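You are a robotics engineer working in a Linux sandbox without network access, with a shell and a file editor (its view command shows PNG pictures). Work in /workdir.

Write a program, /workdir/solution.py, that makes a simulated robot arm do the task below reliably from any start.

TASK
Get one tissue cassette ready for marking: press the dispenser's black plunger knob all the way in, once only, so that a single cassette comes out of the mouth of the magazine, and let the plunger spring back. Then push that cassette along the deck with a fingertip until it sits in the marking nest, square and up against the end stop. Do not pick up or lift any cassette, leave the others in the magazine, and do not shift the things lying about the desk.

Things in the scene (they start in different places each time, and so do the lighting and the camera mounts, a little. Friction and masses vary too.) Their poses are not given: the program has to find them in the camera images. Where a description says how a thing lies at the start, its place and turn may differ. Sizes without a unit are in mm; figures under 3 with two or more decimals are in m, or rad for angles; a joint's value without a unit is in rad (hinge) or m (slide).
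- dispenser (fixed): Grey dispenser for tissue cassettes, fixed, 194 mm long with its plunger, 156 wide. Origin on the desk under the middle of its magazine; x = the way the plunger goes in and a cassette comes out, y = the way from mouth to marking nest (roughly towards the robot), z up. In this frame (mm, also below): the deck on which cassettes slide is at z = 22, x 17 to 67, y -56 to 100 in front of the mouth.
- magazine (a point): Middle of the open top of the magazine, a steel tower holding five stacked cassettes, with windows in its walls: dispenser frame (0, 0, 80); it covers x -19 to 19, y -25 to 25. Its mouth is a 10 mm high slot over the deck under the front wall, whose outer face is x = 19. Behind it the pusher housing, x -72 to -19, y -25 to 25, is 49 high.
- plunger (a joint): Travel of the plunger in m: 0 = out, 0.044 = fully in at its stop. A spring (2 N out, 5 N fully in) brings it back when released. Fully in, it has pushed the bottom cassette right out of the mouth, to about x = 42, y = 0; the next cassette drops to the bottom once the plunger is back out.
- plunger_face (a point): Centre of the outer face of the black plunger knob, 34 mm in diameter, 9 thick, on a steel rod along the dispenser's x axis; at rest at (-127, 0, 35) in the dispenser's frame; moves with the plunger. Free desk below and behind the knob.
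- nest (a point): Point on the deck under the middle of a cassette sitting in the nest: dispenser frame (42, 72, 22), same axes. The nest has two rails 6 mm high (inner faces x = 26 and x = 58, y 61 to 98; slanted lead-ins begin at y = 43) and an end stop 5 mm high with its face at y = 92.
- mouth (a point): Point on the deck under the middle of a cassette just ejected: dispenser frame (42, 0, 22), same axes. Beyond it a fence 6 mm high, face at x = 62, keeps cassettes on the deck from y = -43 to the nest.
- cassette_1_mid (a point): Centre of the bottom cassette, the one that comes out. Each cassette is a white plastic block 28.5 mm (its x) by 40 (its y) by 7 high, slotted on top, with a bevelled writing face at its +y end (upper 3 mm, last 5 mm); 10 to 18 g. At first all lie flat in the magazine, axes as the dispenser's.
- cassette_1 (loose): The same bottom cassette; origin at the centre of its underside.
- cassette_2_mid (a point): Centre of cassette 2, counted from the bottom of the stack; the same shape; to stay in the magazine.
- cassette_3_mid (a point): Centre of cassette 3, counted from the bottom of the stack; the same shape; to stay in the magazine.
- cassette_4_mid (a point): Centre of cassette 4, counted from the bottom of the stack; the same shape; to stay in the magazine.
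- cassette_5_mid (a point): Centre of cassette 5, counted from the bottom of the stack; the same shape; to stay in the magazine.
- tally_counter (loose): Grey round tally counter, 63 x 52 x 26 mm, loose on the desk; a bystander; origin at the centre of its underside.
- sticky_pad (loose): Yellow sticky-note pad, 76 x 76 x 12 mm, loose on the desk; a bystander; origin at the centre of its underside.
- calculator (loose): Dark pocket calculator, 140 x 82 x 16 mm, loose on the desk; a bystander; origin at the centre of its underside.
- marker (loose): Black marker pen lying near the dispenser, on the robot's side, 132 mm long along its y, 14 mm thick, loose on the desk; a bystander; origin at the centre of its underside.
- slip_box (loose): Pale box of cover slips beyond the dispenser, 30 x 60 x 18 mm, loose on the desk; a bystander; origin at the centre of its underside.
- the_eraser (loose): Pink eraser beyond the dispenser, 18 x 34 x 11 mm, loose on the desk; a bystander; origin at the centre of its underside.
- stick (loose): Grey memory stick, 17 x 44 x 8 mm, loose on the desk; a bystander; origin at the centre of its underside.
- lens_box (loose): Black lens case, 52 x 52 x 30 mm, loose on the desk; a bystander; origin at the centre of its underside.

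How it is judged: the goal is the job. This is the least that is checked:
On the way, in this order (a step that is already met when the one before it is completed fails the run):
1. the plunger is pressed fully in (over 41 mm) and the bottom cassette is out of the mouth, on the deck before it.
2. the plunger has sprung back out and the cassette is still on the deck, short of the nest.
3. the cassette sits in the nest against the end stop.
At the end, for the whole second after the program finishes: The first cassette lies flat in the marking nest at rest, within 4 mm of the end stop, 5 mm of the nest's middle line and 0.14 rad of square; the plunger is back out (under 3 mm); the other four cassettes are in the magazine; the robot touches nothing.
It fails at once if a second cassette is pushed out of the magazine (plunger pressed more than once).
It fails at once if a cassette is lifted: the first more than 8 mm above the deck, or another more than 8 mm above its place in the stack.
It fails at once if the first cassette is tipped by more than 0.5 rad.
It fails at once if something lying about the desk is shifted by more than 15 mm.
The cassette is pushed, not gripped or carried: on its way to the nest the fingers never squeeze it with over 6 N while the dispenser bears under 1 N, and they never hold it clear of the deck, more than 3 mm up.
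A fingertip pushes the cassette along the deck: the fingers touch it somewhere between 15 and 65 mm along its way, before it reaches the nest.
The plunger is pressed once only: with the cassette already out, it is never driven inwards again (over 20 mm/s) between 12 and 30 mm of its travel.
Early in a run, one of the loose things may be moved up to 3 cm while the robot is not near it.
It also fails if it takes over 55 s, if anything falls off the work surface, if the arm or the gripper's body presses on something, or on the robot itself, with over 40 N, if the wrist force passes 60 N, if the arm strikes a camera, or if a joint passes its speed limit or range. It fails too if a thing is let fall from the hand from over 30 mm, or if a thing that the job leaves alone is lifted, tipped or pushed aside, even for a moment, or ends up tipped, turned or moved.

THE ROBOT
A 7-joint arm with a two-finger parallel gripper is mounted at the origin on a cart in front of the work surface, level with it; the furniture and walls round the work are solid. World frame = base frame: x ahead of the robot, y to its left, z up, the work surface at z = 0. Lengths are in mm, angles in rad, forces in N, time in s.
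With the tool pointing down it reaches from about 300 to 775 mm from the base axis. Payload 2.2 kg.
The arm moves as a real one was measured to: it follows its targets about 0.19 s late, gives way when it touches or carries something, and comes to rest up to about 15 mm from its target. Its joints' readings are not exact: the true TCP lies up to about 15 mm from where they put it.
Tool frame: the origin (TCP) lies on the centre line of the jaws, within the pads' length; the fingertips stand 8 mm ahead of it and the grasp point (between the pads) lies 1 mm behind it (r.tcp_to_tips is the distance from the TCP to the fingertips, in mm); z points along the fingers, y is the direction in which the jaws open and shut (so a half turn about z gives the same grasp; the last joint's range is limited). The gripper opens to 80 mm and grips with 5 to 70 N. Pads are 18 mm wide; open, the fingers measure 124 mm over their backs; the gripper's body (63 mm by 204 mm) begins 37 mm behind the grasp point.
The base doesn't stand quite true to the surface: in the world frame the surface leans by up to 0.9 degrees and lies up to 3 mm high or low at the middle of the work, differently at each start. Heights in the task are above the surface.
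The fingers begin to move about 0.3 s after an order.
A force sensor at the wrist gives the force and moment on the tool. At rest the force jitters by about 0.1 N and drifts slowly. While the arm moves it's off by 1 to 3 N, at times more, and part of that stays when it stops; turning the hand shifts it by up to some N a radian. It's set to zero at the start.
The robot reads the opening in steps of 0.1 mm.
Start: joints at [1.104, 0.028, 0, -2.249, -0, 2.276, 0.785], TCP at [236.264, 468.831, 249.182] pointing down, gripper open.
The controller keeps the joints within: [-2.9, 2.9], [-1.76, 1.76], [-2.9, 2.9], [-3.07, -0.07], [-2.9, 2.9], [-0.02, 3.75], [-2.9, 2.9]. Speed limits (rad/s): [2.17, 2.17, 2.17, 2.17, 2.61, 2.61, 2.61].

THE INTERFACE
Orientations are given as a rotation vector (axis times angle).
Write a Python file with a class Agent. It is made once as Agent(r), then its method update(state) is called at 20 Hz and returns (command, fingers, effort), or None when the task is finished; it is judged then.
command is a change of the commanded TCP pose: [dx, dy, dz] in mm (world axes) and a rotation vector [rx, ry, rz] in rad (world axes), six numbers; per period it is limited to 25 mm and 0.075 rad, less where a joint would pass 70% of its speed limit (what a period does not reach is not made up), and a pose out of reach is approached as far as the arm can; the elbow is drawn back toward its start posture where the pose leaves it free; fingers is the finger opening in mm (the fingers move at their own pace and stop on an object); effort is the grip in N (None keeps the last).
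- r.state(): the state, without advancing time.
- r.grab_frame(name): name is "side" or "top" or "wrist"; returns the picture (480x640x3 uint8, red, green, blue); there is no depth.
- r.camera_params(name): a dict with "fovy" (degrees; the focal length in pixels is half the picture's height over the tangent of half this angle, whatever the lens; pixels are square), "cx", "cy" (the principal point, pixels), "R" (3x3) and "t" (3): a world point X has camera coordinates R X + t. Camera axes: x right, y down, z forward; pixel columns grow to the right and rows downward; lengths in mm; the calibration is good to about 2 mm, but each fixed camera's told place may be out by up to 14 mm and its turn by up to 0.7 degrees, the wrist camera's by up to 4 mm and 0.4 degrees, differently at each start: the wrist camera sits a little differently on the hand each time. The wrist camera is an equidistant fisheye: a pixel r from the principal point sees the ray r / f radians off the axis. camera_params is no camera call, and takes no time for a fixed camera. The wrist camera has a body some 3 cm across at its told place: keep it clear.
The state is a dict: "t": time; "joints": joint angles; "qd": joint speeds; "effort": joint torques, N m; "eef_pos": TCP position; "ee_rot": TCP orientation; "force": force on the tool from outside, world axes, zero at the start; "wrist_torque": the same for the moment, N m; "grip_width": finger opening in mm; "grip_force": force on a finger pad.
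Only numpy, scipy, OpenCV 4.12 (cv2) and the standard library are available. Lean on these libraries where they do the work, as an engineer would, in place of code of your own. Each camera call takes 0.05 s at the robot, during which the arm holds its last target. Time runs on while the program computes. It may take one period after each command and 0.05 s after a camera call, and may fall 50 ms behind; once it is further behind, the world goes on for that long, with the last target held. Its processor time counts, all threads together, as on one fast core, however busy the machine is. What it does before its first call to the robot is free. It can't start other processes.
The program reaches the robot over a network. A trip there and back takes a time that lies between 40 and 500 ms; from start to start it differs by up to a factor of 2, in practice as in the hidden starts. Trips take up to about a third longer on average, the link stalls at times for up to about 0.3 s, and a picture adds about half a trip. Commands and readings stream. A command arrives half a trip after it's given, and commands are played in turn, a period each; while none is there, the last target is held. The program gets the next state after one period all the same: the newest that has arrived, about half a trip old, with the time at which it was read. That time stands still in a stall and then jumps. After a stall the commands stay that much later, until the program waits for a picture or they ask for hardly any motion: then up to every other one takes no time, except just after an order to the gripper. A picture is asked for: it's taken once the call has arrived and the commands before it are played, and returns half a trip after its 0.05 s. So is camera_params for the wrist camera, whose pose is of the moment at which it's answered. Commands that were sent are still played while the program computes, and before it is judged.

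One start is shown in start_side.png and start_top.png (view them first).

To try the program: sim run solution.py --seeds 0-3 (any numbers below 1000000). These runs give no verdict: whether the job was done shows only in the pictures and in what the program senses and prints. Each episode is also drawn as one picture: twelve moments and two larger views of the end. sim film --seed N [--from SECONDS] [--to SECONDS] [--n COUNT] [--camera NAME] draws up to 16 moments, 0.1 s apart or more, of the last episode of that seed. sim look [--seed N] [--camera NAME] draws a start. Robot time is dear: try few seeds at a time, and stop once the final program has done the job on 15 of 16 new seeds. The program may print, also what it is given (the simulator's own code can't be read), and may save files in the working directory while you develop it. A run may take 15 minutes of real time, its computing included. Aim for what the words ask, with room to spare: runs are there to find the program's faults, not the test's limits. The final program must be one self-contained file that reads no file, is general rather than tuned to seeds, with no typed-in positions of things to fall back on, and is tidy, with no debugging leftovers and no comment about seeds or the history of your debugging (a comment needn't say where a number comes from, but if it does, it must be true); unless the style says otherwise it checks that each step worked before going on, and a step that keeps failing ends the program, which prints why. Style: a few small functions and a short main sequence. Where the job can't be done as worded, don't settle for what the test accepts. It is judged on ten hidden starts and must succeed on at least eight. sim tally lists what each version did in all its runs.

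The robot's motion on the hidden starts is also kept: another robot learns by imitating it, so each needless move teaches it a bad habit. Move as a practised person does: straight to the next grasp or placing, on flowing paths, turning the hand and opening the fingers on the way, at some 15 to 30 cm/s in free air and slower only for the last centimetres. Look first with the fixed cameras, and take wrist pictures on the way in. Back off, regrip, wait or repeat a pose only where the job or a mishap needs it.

View /workdir/start_side.png

View /workdir/start_top.png

```bash
cd /workdir; ls -la; sim --help; sim run --help; sim look --help; sim film --help; nproc; python3 -V
```

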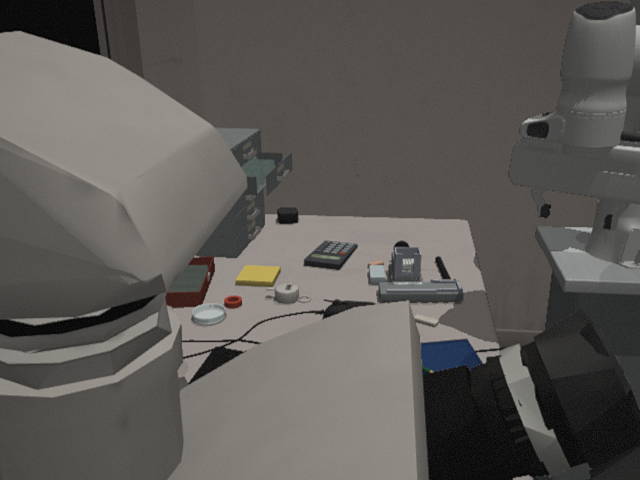

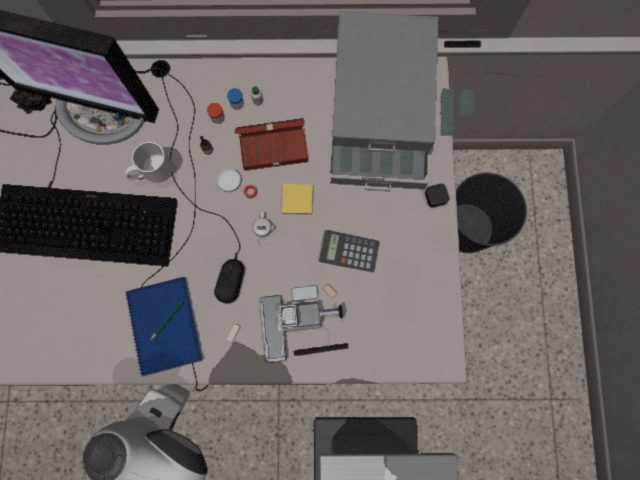

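```text
total 928
drwxr-xr-x  3 agent agent   4096 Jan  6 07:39 .
drwxr-xr-x 23 root  root    4096 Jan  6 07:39 ..
drwxr-xr-x  2 agent agent   4096 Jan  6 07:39 pics
-rw-r--r--  1 agent agent 461219 Jan  1  1970 start_side.png
-rw-r--r--  1 agent agent 473532 Jan  1  1970 start_top.png
usage: sim [-h] {run,look,film,tally} ...

positional arguments:
  {run,look,film,tally}

options:
  -h, --help            show this help message and exit
usage: sim run [-h] [--seeds SEEDS] [--film] program

positional arguments:
  program

options:
  -h, --help     show this help message and exit
  --seeds SEEDS
  --film
usage: sim look [-h] [--seed SEED] [--camera CAMERA]

options:
  -h, --help       show this help message and exit
  --seed SEED
  --camera CAMERA
usage: sim film [-h] [--seed SEED] [--from START] [--to STOP] [--n N]
                [--camera CAMERA]

options:
  -h, --help       show this help message and exit
  --seed SEED
  --from START
  --to STOP
  --n N
  --camera CAMERA
4
Python 3.13.15
```

```bash
cd /workdir; mkdir -p d; cat > probe.py <<'E'
import numpy as np, cv2, pickle, time, os
class Agent:
    def __init__(s,r):
        s.r=r
    def update(s,st):
        r=s.r
        print(st, r.tcp_to_tips, [a for a in dir(r) if not a.startswith('_')])
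        out={'st':st}
        for n in ('top','side','wrist'):
            out[n]=r.grab_frame(n); out[n+'p']=r.camera_params(n); print(n,out[n+'p'], r.state()['t'])
        k=len(os.listdir('d'))
        pickle.dump(out,open('d/p%d_%d.pkl'%(k,os.getpid()),'wb'))
        return None
E
sim run probe.py --seeds 0-1; ls d pics; for s in 2 3 4 5; do sim look --seed $s --camera top; done; sim tally
```

```text
seed 0: ran (2.13 s)
  peaks (forces smoothed over 0.04 s; joint_speed as a share of its limit): {'wrist_N': 0.03, 'joint_speed': 0.0}
  printed:
    {'t': 0.0, 'joints': array([ 1.10389640e+00,  3.21778458e-02,  1.06906729e-04, -2.24900857e+00,
           -1.65516712e-07,  2.27617413e+00,  7.85407050e-01]), 'qd': array([-1.29936007e-03,  2.66386927e-05, -1.02200438e-03,  4.65358106e-04,
            7.73393772e-04,  2.15475857e-03,  3.29773602e-05]), 'effort': array([ -0.12214083, -30.14364689,  -0.07064892,  21.14826719,
             0.47039309,   2.37446305,   0.0643076 ]), 'eef_pos': array([236.02785429, 468.36743174, 246.66990226]), 'ee_rot': array([ 2.67275904,  1.64603412, -0.00670102]), 'force': array([0., 0., 0.]), 'wrist_torque': array([-0.00135708, -0.00087781, -0.00204127]), 'grip_force': 0.0, 'grip_width': 80.496} 8.0 ['PlanningError', 'camera_params', 'grab_frame', 'state', 'tcp_to_tips']
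    top {'fovy': 46.8864597446511, 'cx': 316.2215340444671, 'cy': 242.34106835517923, 'R': array([[-0.01011666, -0.99991759, -0.0079034 ],
           [-0.97891153,  0.01151624, -0.20395979],
           [ 0.204034  ,  0.00567333, -0.97894736]]), 't': array([ 168.15678495,  651.19858136, 1260.97349013])} 0.175
    side {'fovy': 41.784706497652806, 'cx': 328.6490809427598, 'cy': 236.8760507193085, 'R': array([[-0.99264197, -0.12078268, -0.00857123],
           [-0.03331952,  0.34051484, -0.93964858],
           [ 0.11641191, -0.93244903, -0.34203374]]), 't': array([ 641.18905047,   40.1691012 , 1409.68745794])} 0.3917
    wrist {'fovy': 65.70646984690485, 'cx': 324.7002624361902, 'cy': 235.3821210775116, 'R': array([[ 8.92838645e-01, -4.50376158e-01,  6.85837168e-04],
           [-4.15346715e-01, -8.22804546e-01,  3.87917239e-01],
           [-1.74144366e-01, -3.46632363e-01, -9.21693954e-01]]), 't': array([-15.77539115, 433.28637652, 542.18419338])} 0.775
seed 1: ran (1.92 s)
  peaks (forces smoothed over 0.04 s; joint_speed as a share of its limit): {'wrist_N': 0.04, 'joint_speed': 0.0}
  printed:
    {'t': 0.0, 'joints': array([ 1.10390078e+00,  3.22130696e-02,  1.00800659e-04, -2.24900027e+00,
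            9.06056873e-07,  2.27618626e+00,  7.85398311e-01]), 'qd': array([-0.00110465, -0.00014349,  0.00166748,  0.00187372,  0.00139118,
            0.00089439,  0.00050043]), 'effort': array([ -0.3359816 , -29.8425668 ,  -0.2738875 ,  21.30166832,
             0.48316699,   2.40175886,   0.0638671 ]), 'eef_pos': array([236.02985482, 468.36960839, 246.65606903]), 'ee_rot': array([ 2.67274767,  1.64603877, -0.0067213 ]), 'force': array([0., 0., 0.]), 'wrist_torque': array([ 0.00201434, -0.00460872,  0.00136354]), 'grip_force': 0.0, 'grip_width': 80.496} 8.0 ['PlanningError', 'camera_params', 'grab_frame', 'state', 'tcp_to_tips']
    top {'fovy': 46.8864597446511, 'cx': 316.2215340444671, 'cy': 242.34106835517923, 'R': array([[-1.87337896e-02, -9.99824120e-01, -8.80240868e-04],
           [-9.85481227e-01,  1.86136221e-02, -1.68761026e-01],
           [ 1.68747729e-01, -2.29407270e-03, -9.85656604e-01]]), 't': array([ 166.79920745,  608.8398407 , 1273.30873445])} 0.1417
    side {'fovy': 41.784706497652806, 'cx': 328.6490809427598, 'cy': 236.8760507193085, 'R': array([[-0.99480114, -0.10151911,  0.00803532],
           [-0.04297735,  0.34698636, -0.93688495],
           [ 0.09232358, -0.93235955, -0.34954545]]), 't': array([ 631.96800945,   43.32135958, 1435.12068053])} 0.3167
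    wrist {'fovy': 65.70646984690485, 'cx': 324.7002624361902, 'cy': 235.3821210775116, 'R': array([[ 8.92838659e-01, -4.50376130e-01,  6.85670178e-04],
           [-4.15343492e-01, -8.22798338e-01,  3.87933859e-01],
           [-1.74151982e-01, -3.46647135e-01, -9.21686959e-01]]), 't': array([-15.78047471, 433.28337988, 542.18679428])} 0.575
2 run
d:
p0_859.pkl
p1_860.pkl

pics:
picture: /workdir/pics/look_1.png
picture: /workdir/pics/look_2.png
picture: /workdir/pics/look_3.png
picture: /workdir/pics/look_4.png
version 1, probe.py: 2 runs, on seeds 0-1; peak wrist force 0 N, highest fall 0 mm, largest shift of a thing to be left alone 0 mm
The program as it stands hasn't run.
```

```bash
cd /workdir; python3 -c "
import cv2,numpy as np,pickle,glob
ims=[cv2.imread('pics/look_%d.png'%i) for i in (1,2,3,4)]
print(ims[0].shape)
cv2.imwrite('a.png',np.vstack([np.hstack(ims[:2]),np.hstack(ims[2:])]))
P=[pickle.load(open(f,'rb')) for f in sorted(glob.glob('d/p*'))]
cv2.imwrite('b.png',np.vstack([np.hstack([p[n] for n in ('top','side','wrist')]) for p in P])[...,::-1])
"
```

View /workdir/a.png

View /workdir/b.png

```text
(480, 640, 3)
```

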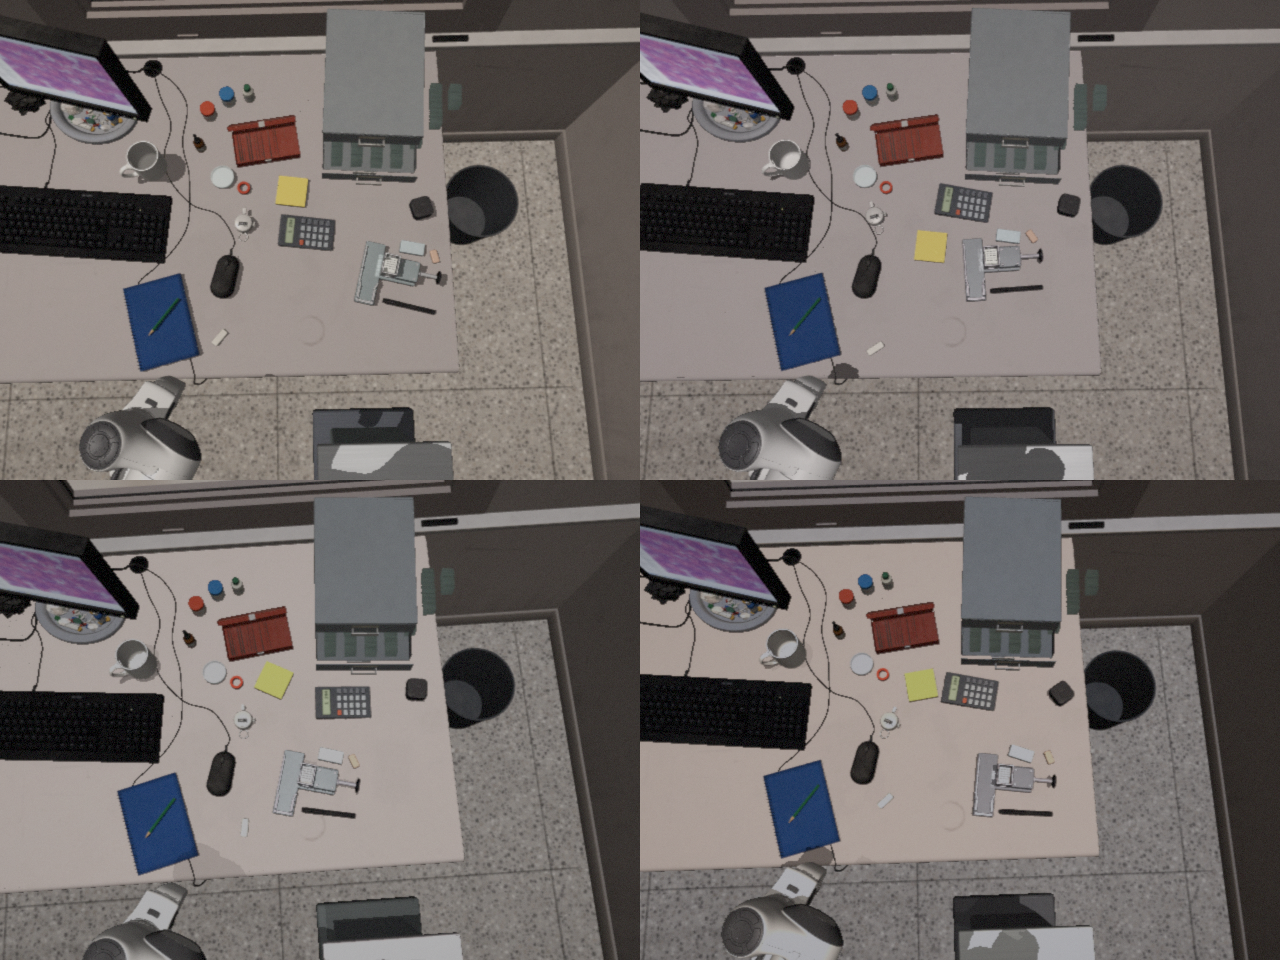

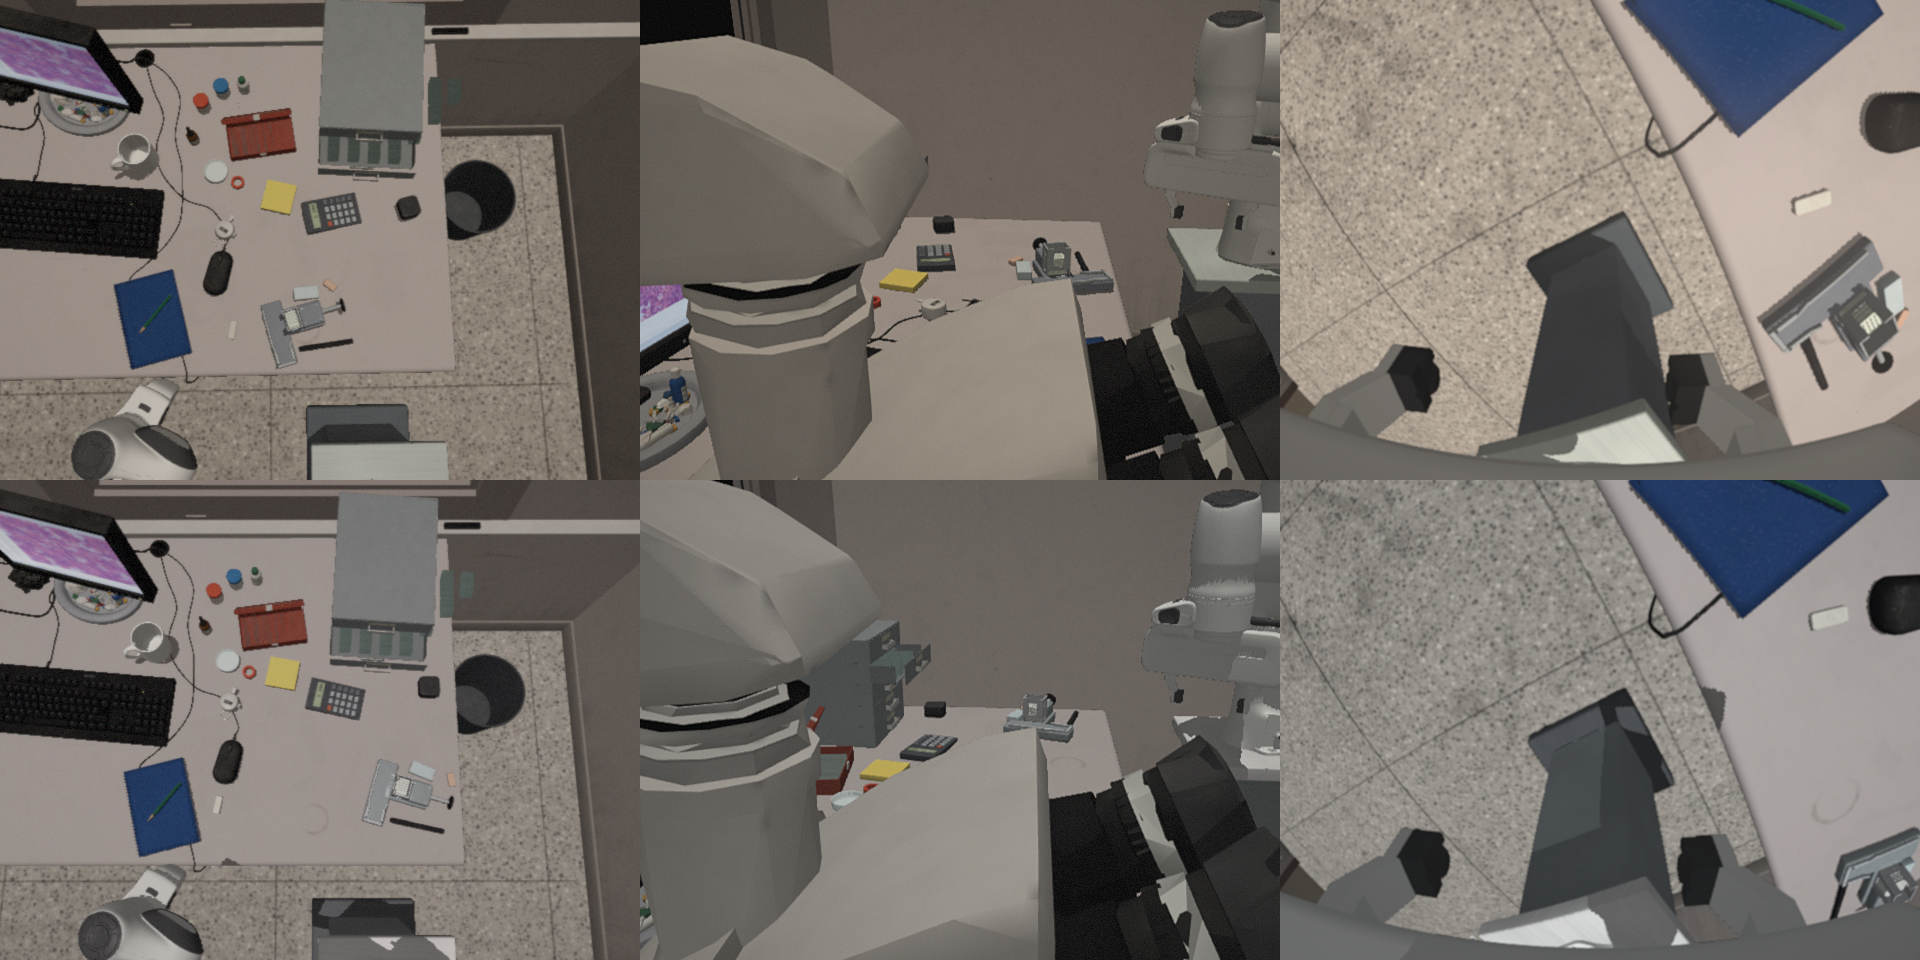

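```bash
cd /workdir; python3 -c "
import cv2,numpy as np,pickle,glob
from scipy.spatial.transform import Rotation as Ro
ims=[cv2.imread('pics/look_%d.png'%i) for i in (1,2,3,4)]+[cv2.imread('start_top.png')]
P=[pickle.load(open(f,'rb')) for f in sorted(glob.glob('d/p*'))]
ims+=[P[0]['top'][...,::-1]]
cs=[(398,272),(362,265),(315,300),(372,302),(302,322),(303,325)]
cr=[cv2.resize(im[y-55:y+55,x-55:x+55],None,fx=5,fy=5,interpolation=cv2.INTER_CUBIC) for im,(x,y) in zip(ims,cs)]
cv2.imwrite('a.png',np.vstack([np.hstack(cr[:3]),np.hstack(cr[3:])]))
for p in P:
  R=Ro.from_rotvec(p['st']['ee_rot']).as_matrix(); c=p['wristp']; C=-c['R'].T@c['t']
  print(R, R.T@(C-p['st']['eef_pos']), c['R']@R)
  for n in ('top','side'): c=p[n+'p'];print(-c['R'].T@c['t'])
"
```

View /workdir/a.png

```text
[[ 4.50022296e-01  8.93014445e-01 -2.26582359e-03]
 [ 8.93003170e-01 -4.50028000e-01 -4.48746832e-03]
 [-5.02705809e-03 -3.92685405e-06 -9.99987364e-01]] [ 84.76906175  15.79188106 -85.42323576] [[-3.93455803e-04  9.99999686e-01 -6.87627794e-04]
 [-9.23625522e-01 -6.26970712e-04 -3.83295581e-01]
 [-3.83295891e-01  4.84300710e-04  9.23625479e-01]]
[ 388.25705722  158.35821887 1357.94042303]
[ 498.04885694 1387.17338133  537.14897287]
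[[ 4.50027977e-01  8.93011601e-01 -2.25860454e-03]
 [ 8.93000390e-01 -4.50033645e-01 -4.47454652e-03]
 [-5.01226998e-03 -3.26361733e-06 -9.99987438e-01]] [ 84.76907546  15.78707919 -85.41556504] [[-3.87153383e-04  9.99999689e-01 -6.87168899e-04]
 [-9.23626769e-01 -6.20972165e-04 -3.83292585e-01]
 [-3.83292893e-01  4.86294569e-04  9.23626722e-01]]
[ 381.8855159   153.48964355 1368.57401026]
[ 473.705174   1378.2280545   525.40129625]
```

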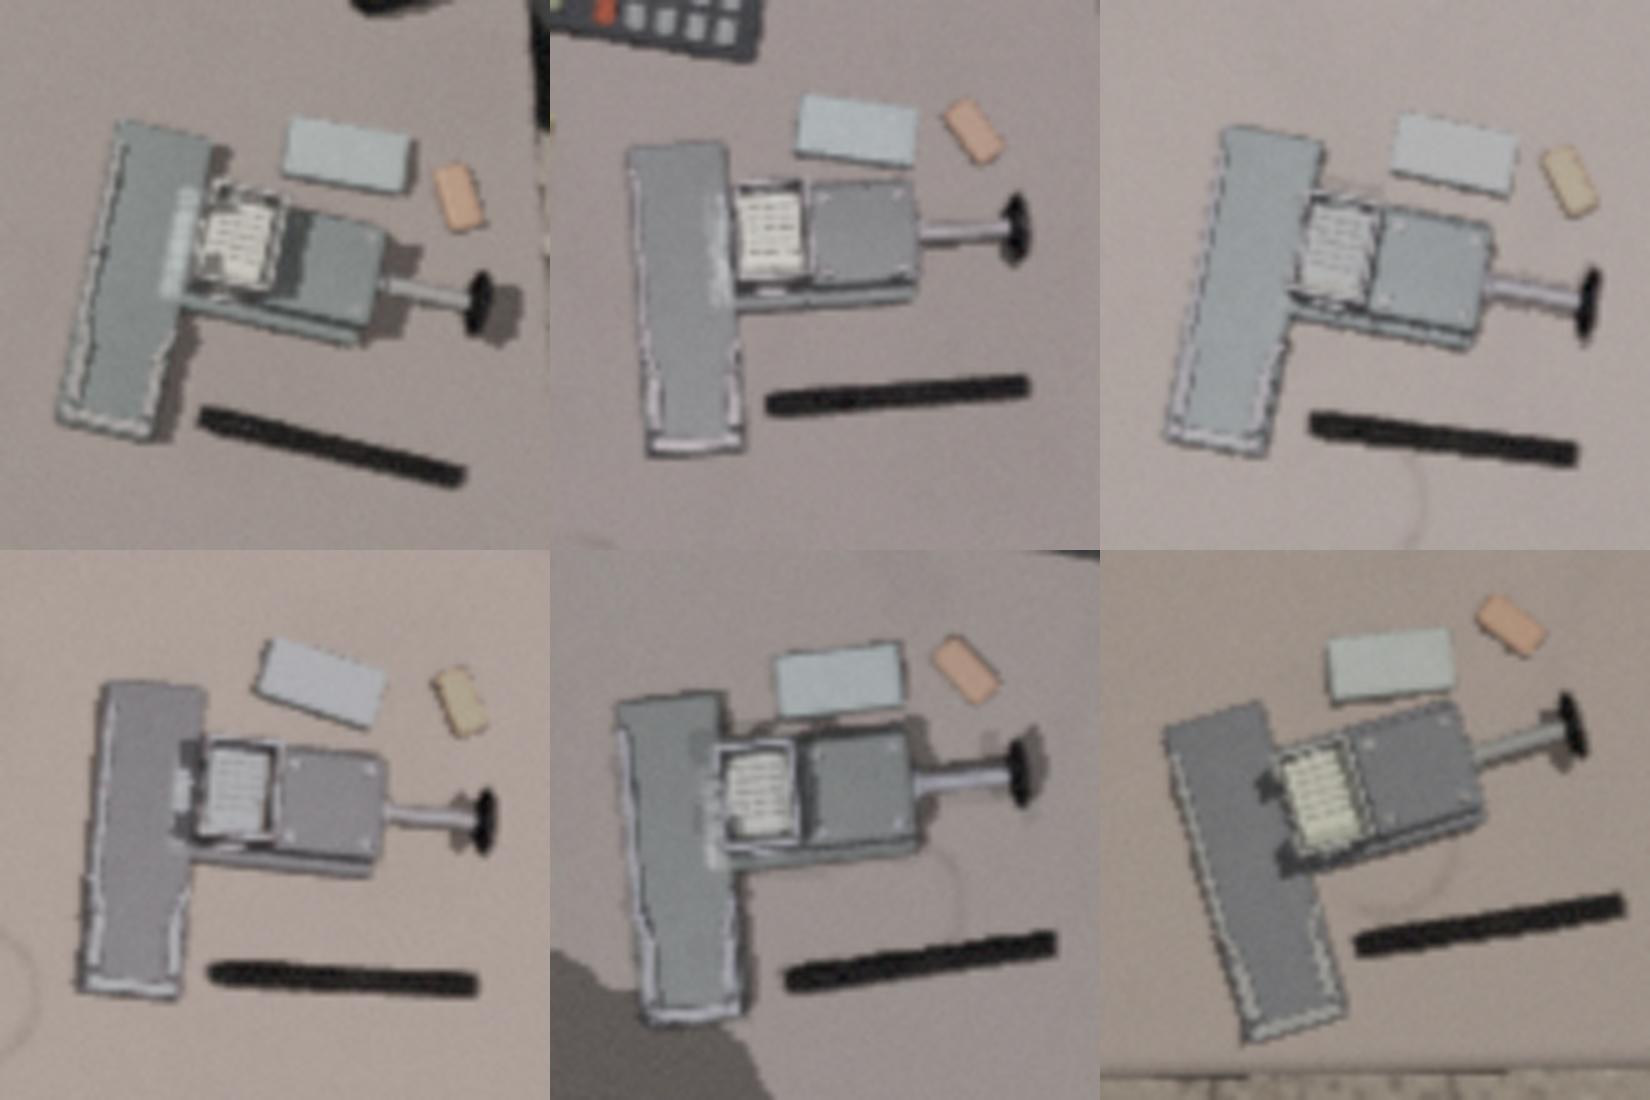

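```bash
cd /workdir; mkdir -p tops; for s in $(seq 10 33); do f=$(sim look --seed $s --camera top | awk '{print $2}'); mv $f tops/$s.png; done; for i in 1 2 3 4; do cp pics/look_$i.png tops/$i.png; done; cp start_top.png tops/0.png
cat > coarse.py <<'E'
import numpy as np, cv2
from scipy.spatial.transform import Rotation
def rot_z(a): return Rotation.from_rotvec([0,0,a]).as_matrix()
def project(cam, pts, fisheye=False):
    f = 240 / np.tan(np.radians(cam['fovy']) / 2)
    p = pts @ cam['R'].T + cam['t']
    return f * p[..., :2] / p[..., 2:] + [cam['cx'], cam['cy']]
def edge_field(grey):
    g = cv2.GaussianBlur(np.log(grey.astype(np.float32) + 20), (0, 0), 0.7)
    gx, gy = cv2.Sobel(g, -1, 1, 0) / 8, cv2.Sobel(g, -1, 0, 1) / 8
    m2 = gx*gx+gy*gy
    return np.dstack([gx*gx-gy*gy, 2*gx*gy]) / (m2 + 0.02**2)[..., None]
def rect(x0,x1,y0,y1,z):
    c=[(x0,y0,z),(x1,y0,z),(x1,y1,z),(x0,y1,z)]
    return [(c[i],c[(i+1)%4]) for i in range(4)]
OUT=rect(17,67,-56,100,22)+rect(-72,-19,-25,25,49)+rect(-19,19,-25,25,80)+[((-72,s,35),(-118,s,35)) for s in(-5,5)]+rect(-127,-118,-17,17,35)
def samples(segs,step):
    P,D=[],[]
    for a,b in segs:
        a,b=np.array(a,float),np.array(b,float); L=np.linalg.norm(b-a); n=max(int(L/step),1)
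        P.append(a+np.outer((np.arange(n)+.5)/n,b-a)); D.append(np.tile((b-a)/L,(n,1)))
    return np.vstack(P),np.vstack(D)
def find(img,cam):
    grey=cv2.cvtColor(img,cv2.COLOR_RGB2GRAY)
    F=edge_field(grey)
    dark=(grey<0.4*np.median(grey)).astype(np.float32)
    P,D=samples(OUT,4)
    def score(x,y,yaw):
        R=rot_z(yaw); o=np.stack([x,y,0*x],-1)[:,None]
        uv=project(cam,P@R.T+o)
        d=project(cam,(P+D)@R.T+o[len(o)//2])-uv[len(o)//2]
        a=2*np.arctan2(d[:,0],-d[:,1])
        v=cv2.remap(F,uv.astype(np.float32),None,cv2.INTER_LINEAR)
        return (v[...,0]@np.cos(a)+v[...,1]@np.sin(a))/len(P)
    # knob candidates
    n,lab,stats,cen=cv2.connectedComponentsWithStats(dark.astype(np.uint8))
    return F,dark,stats,cen
E
python3 -c "
import cv2,numpy as np,glob
fs=sorted(glob.glob('tops/*.png'))
ims=[cv2.imread(f)[190:400,200:500] for f in fs]
ims.append(ims[0])
cv2.imwrite('a.png',np.vstack([np.hstack(ims[i*6:i*6+6]) for i in range(5)]))
"; sim tally
```

View /workdir/a.png

```text
version 1, probe.py: 2 runs, on seeds 0-1; peak wrist force 0 N, highest fall 0 mm, largest shift of a thing to be left alone 0 mm
The program as it stands hasn't run.
```

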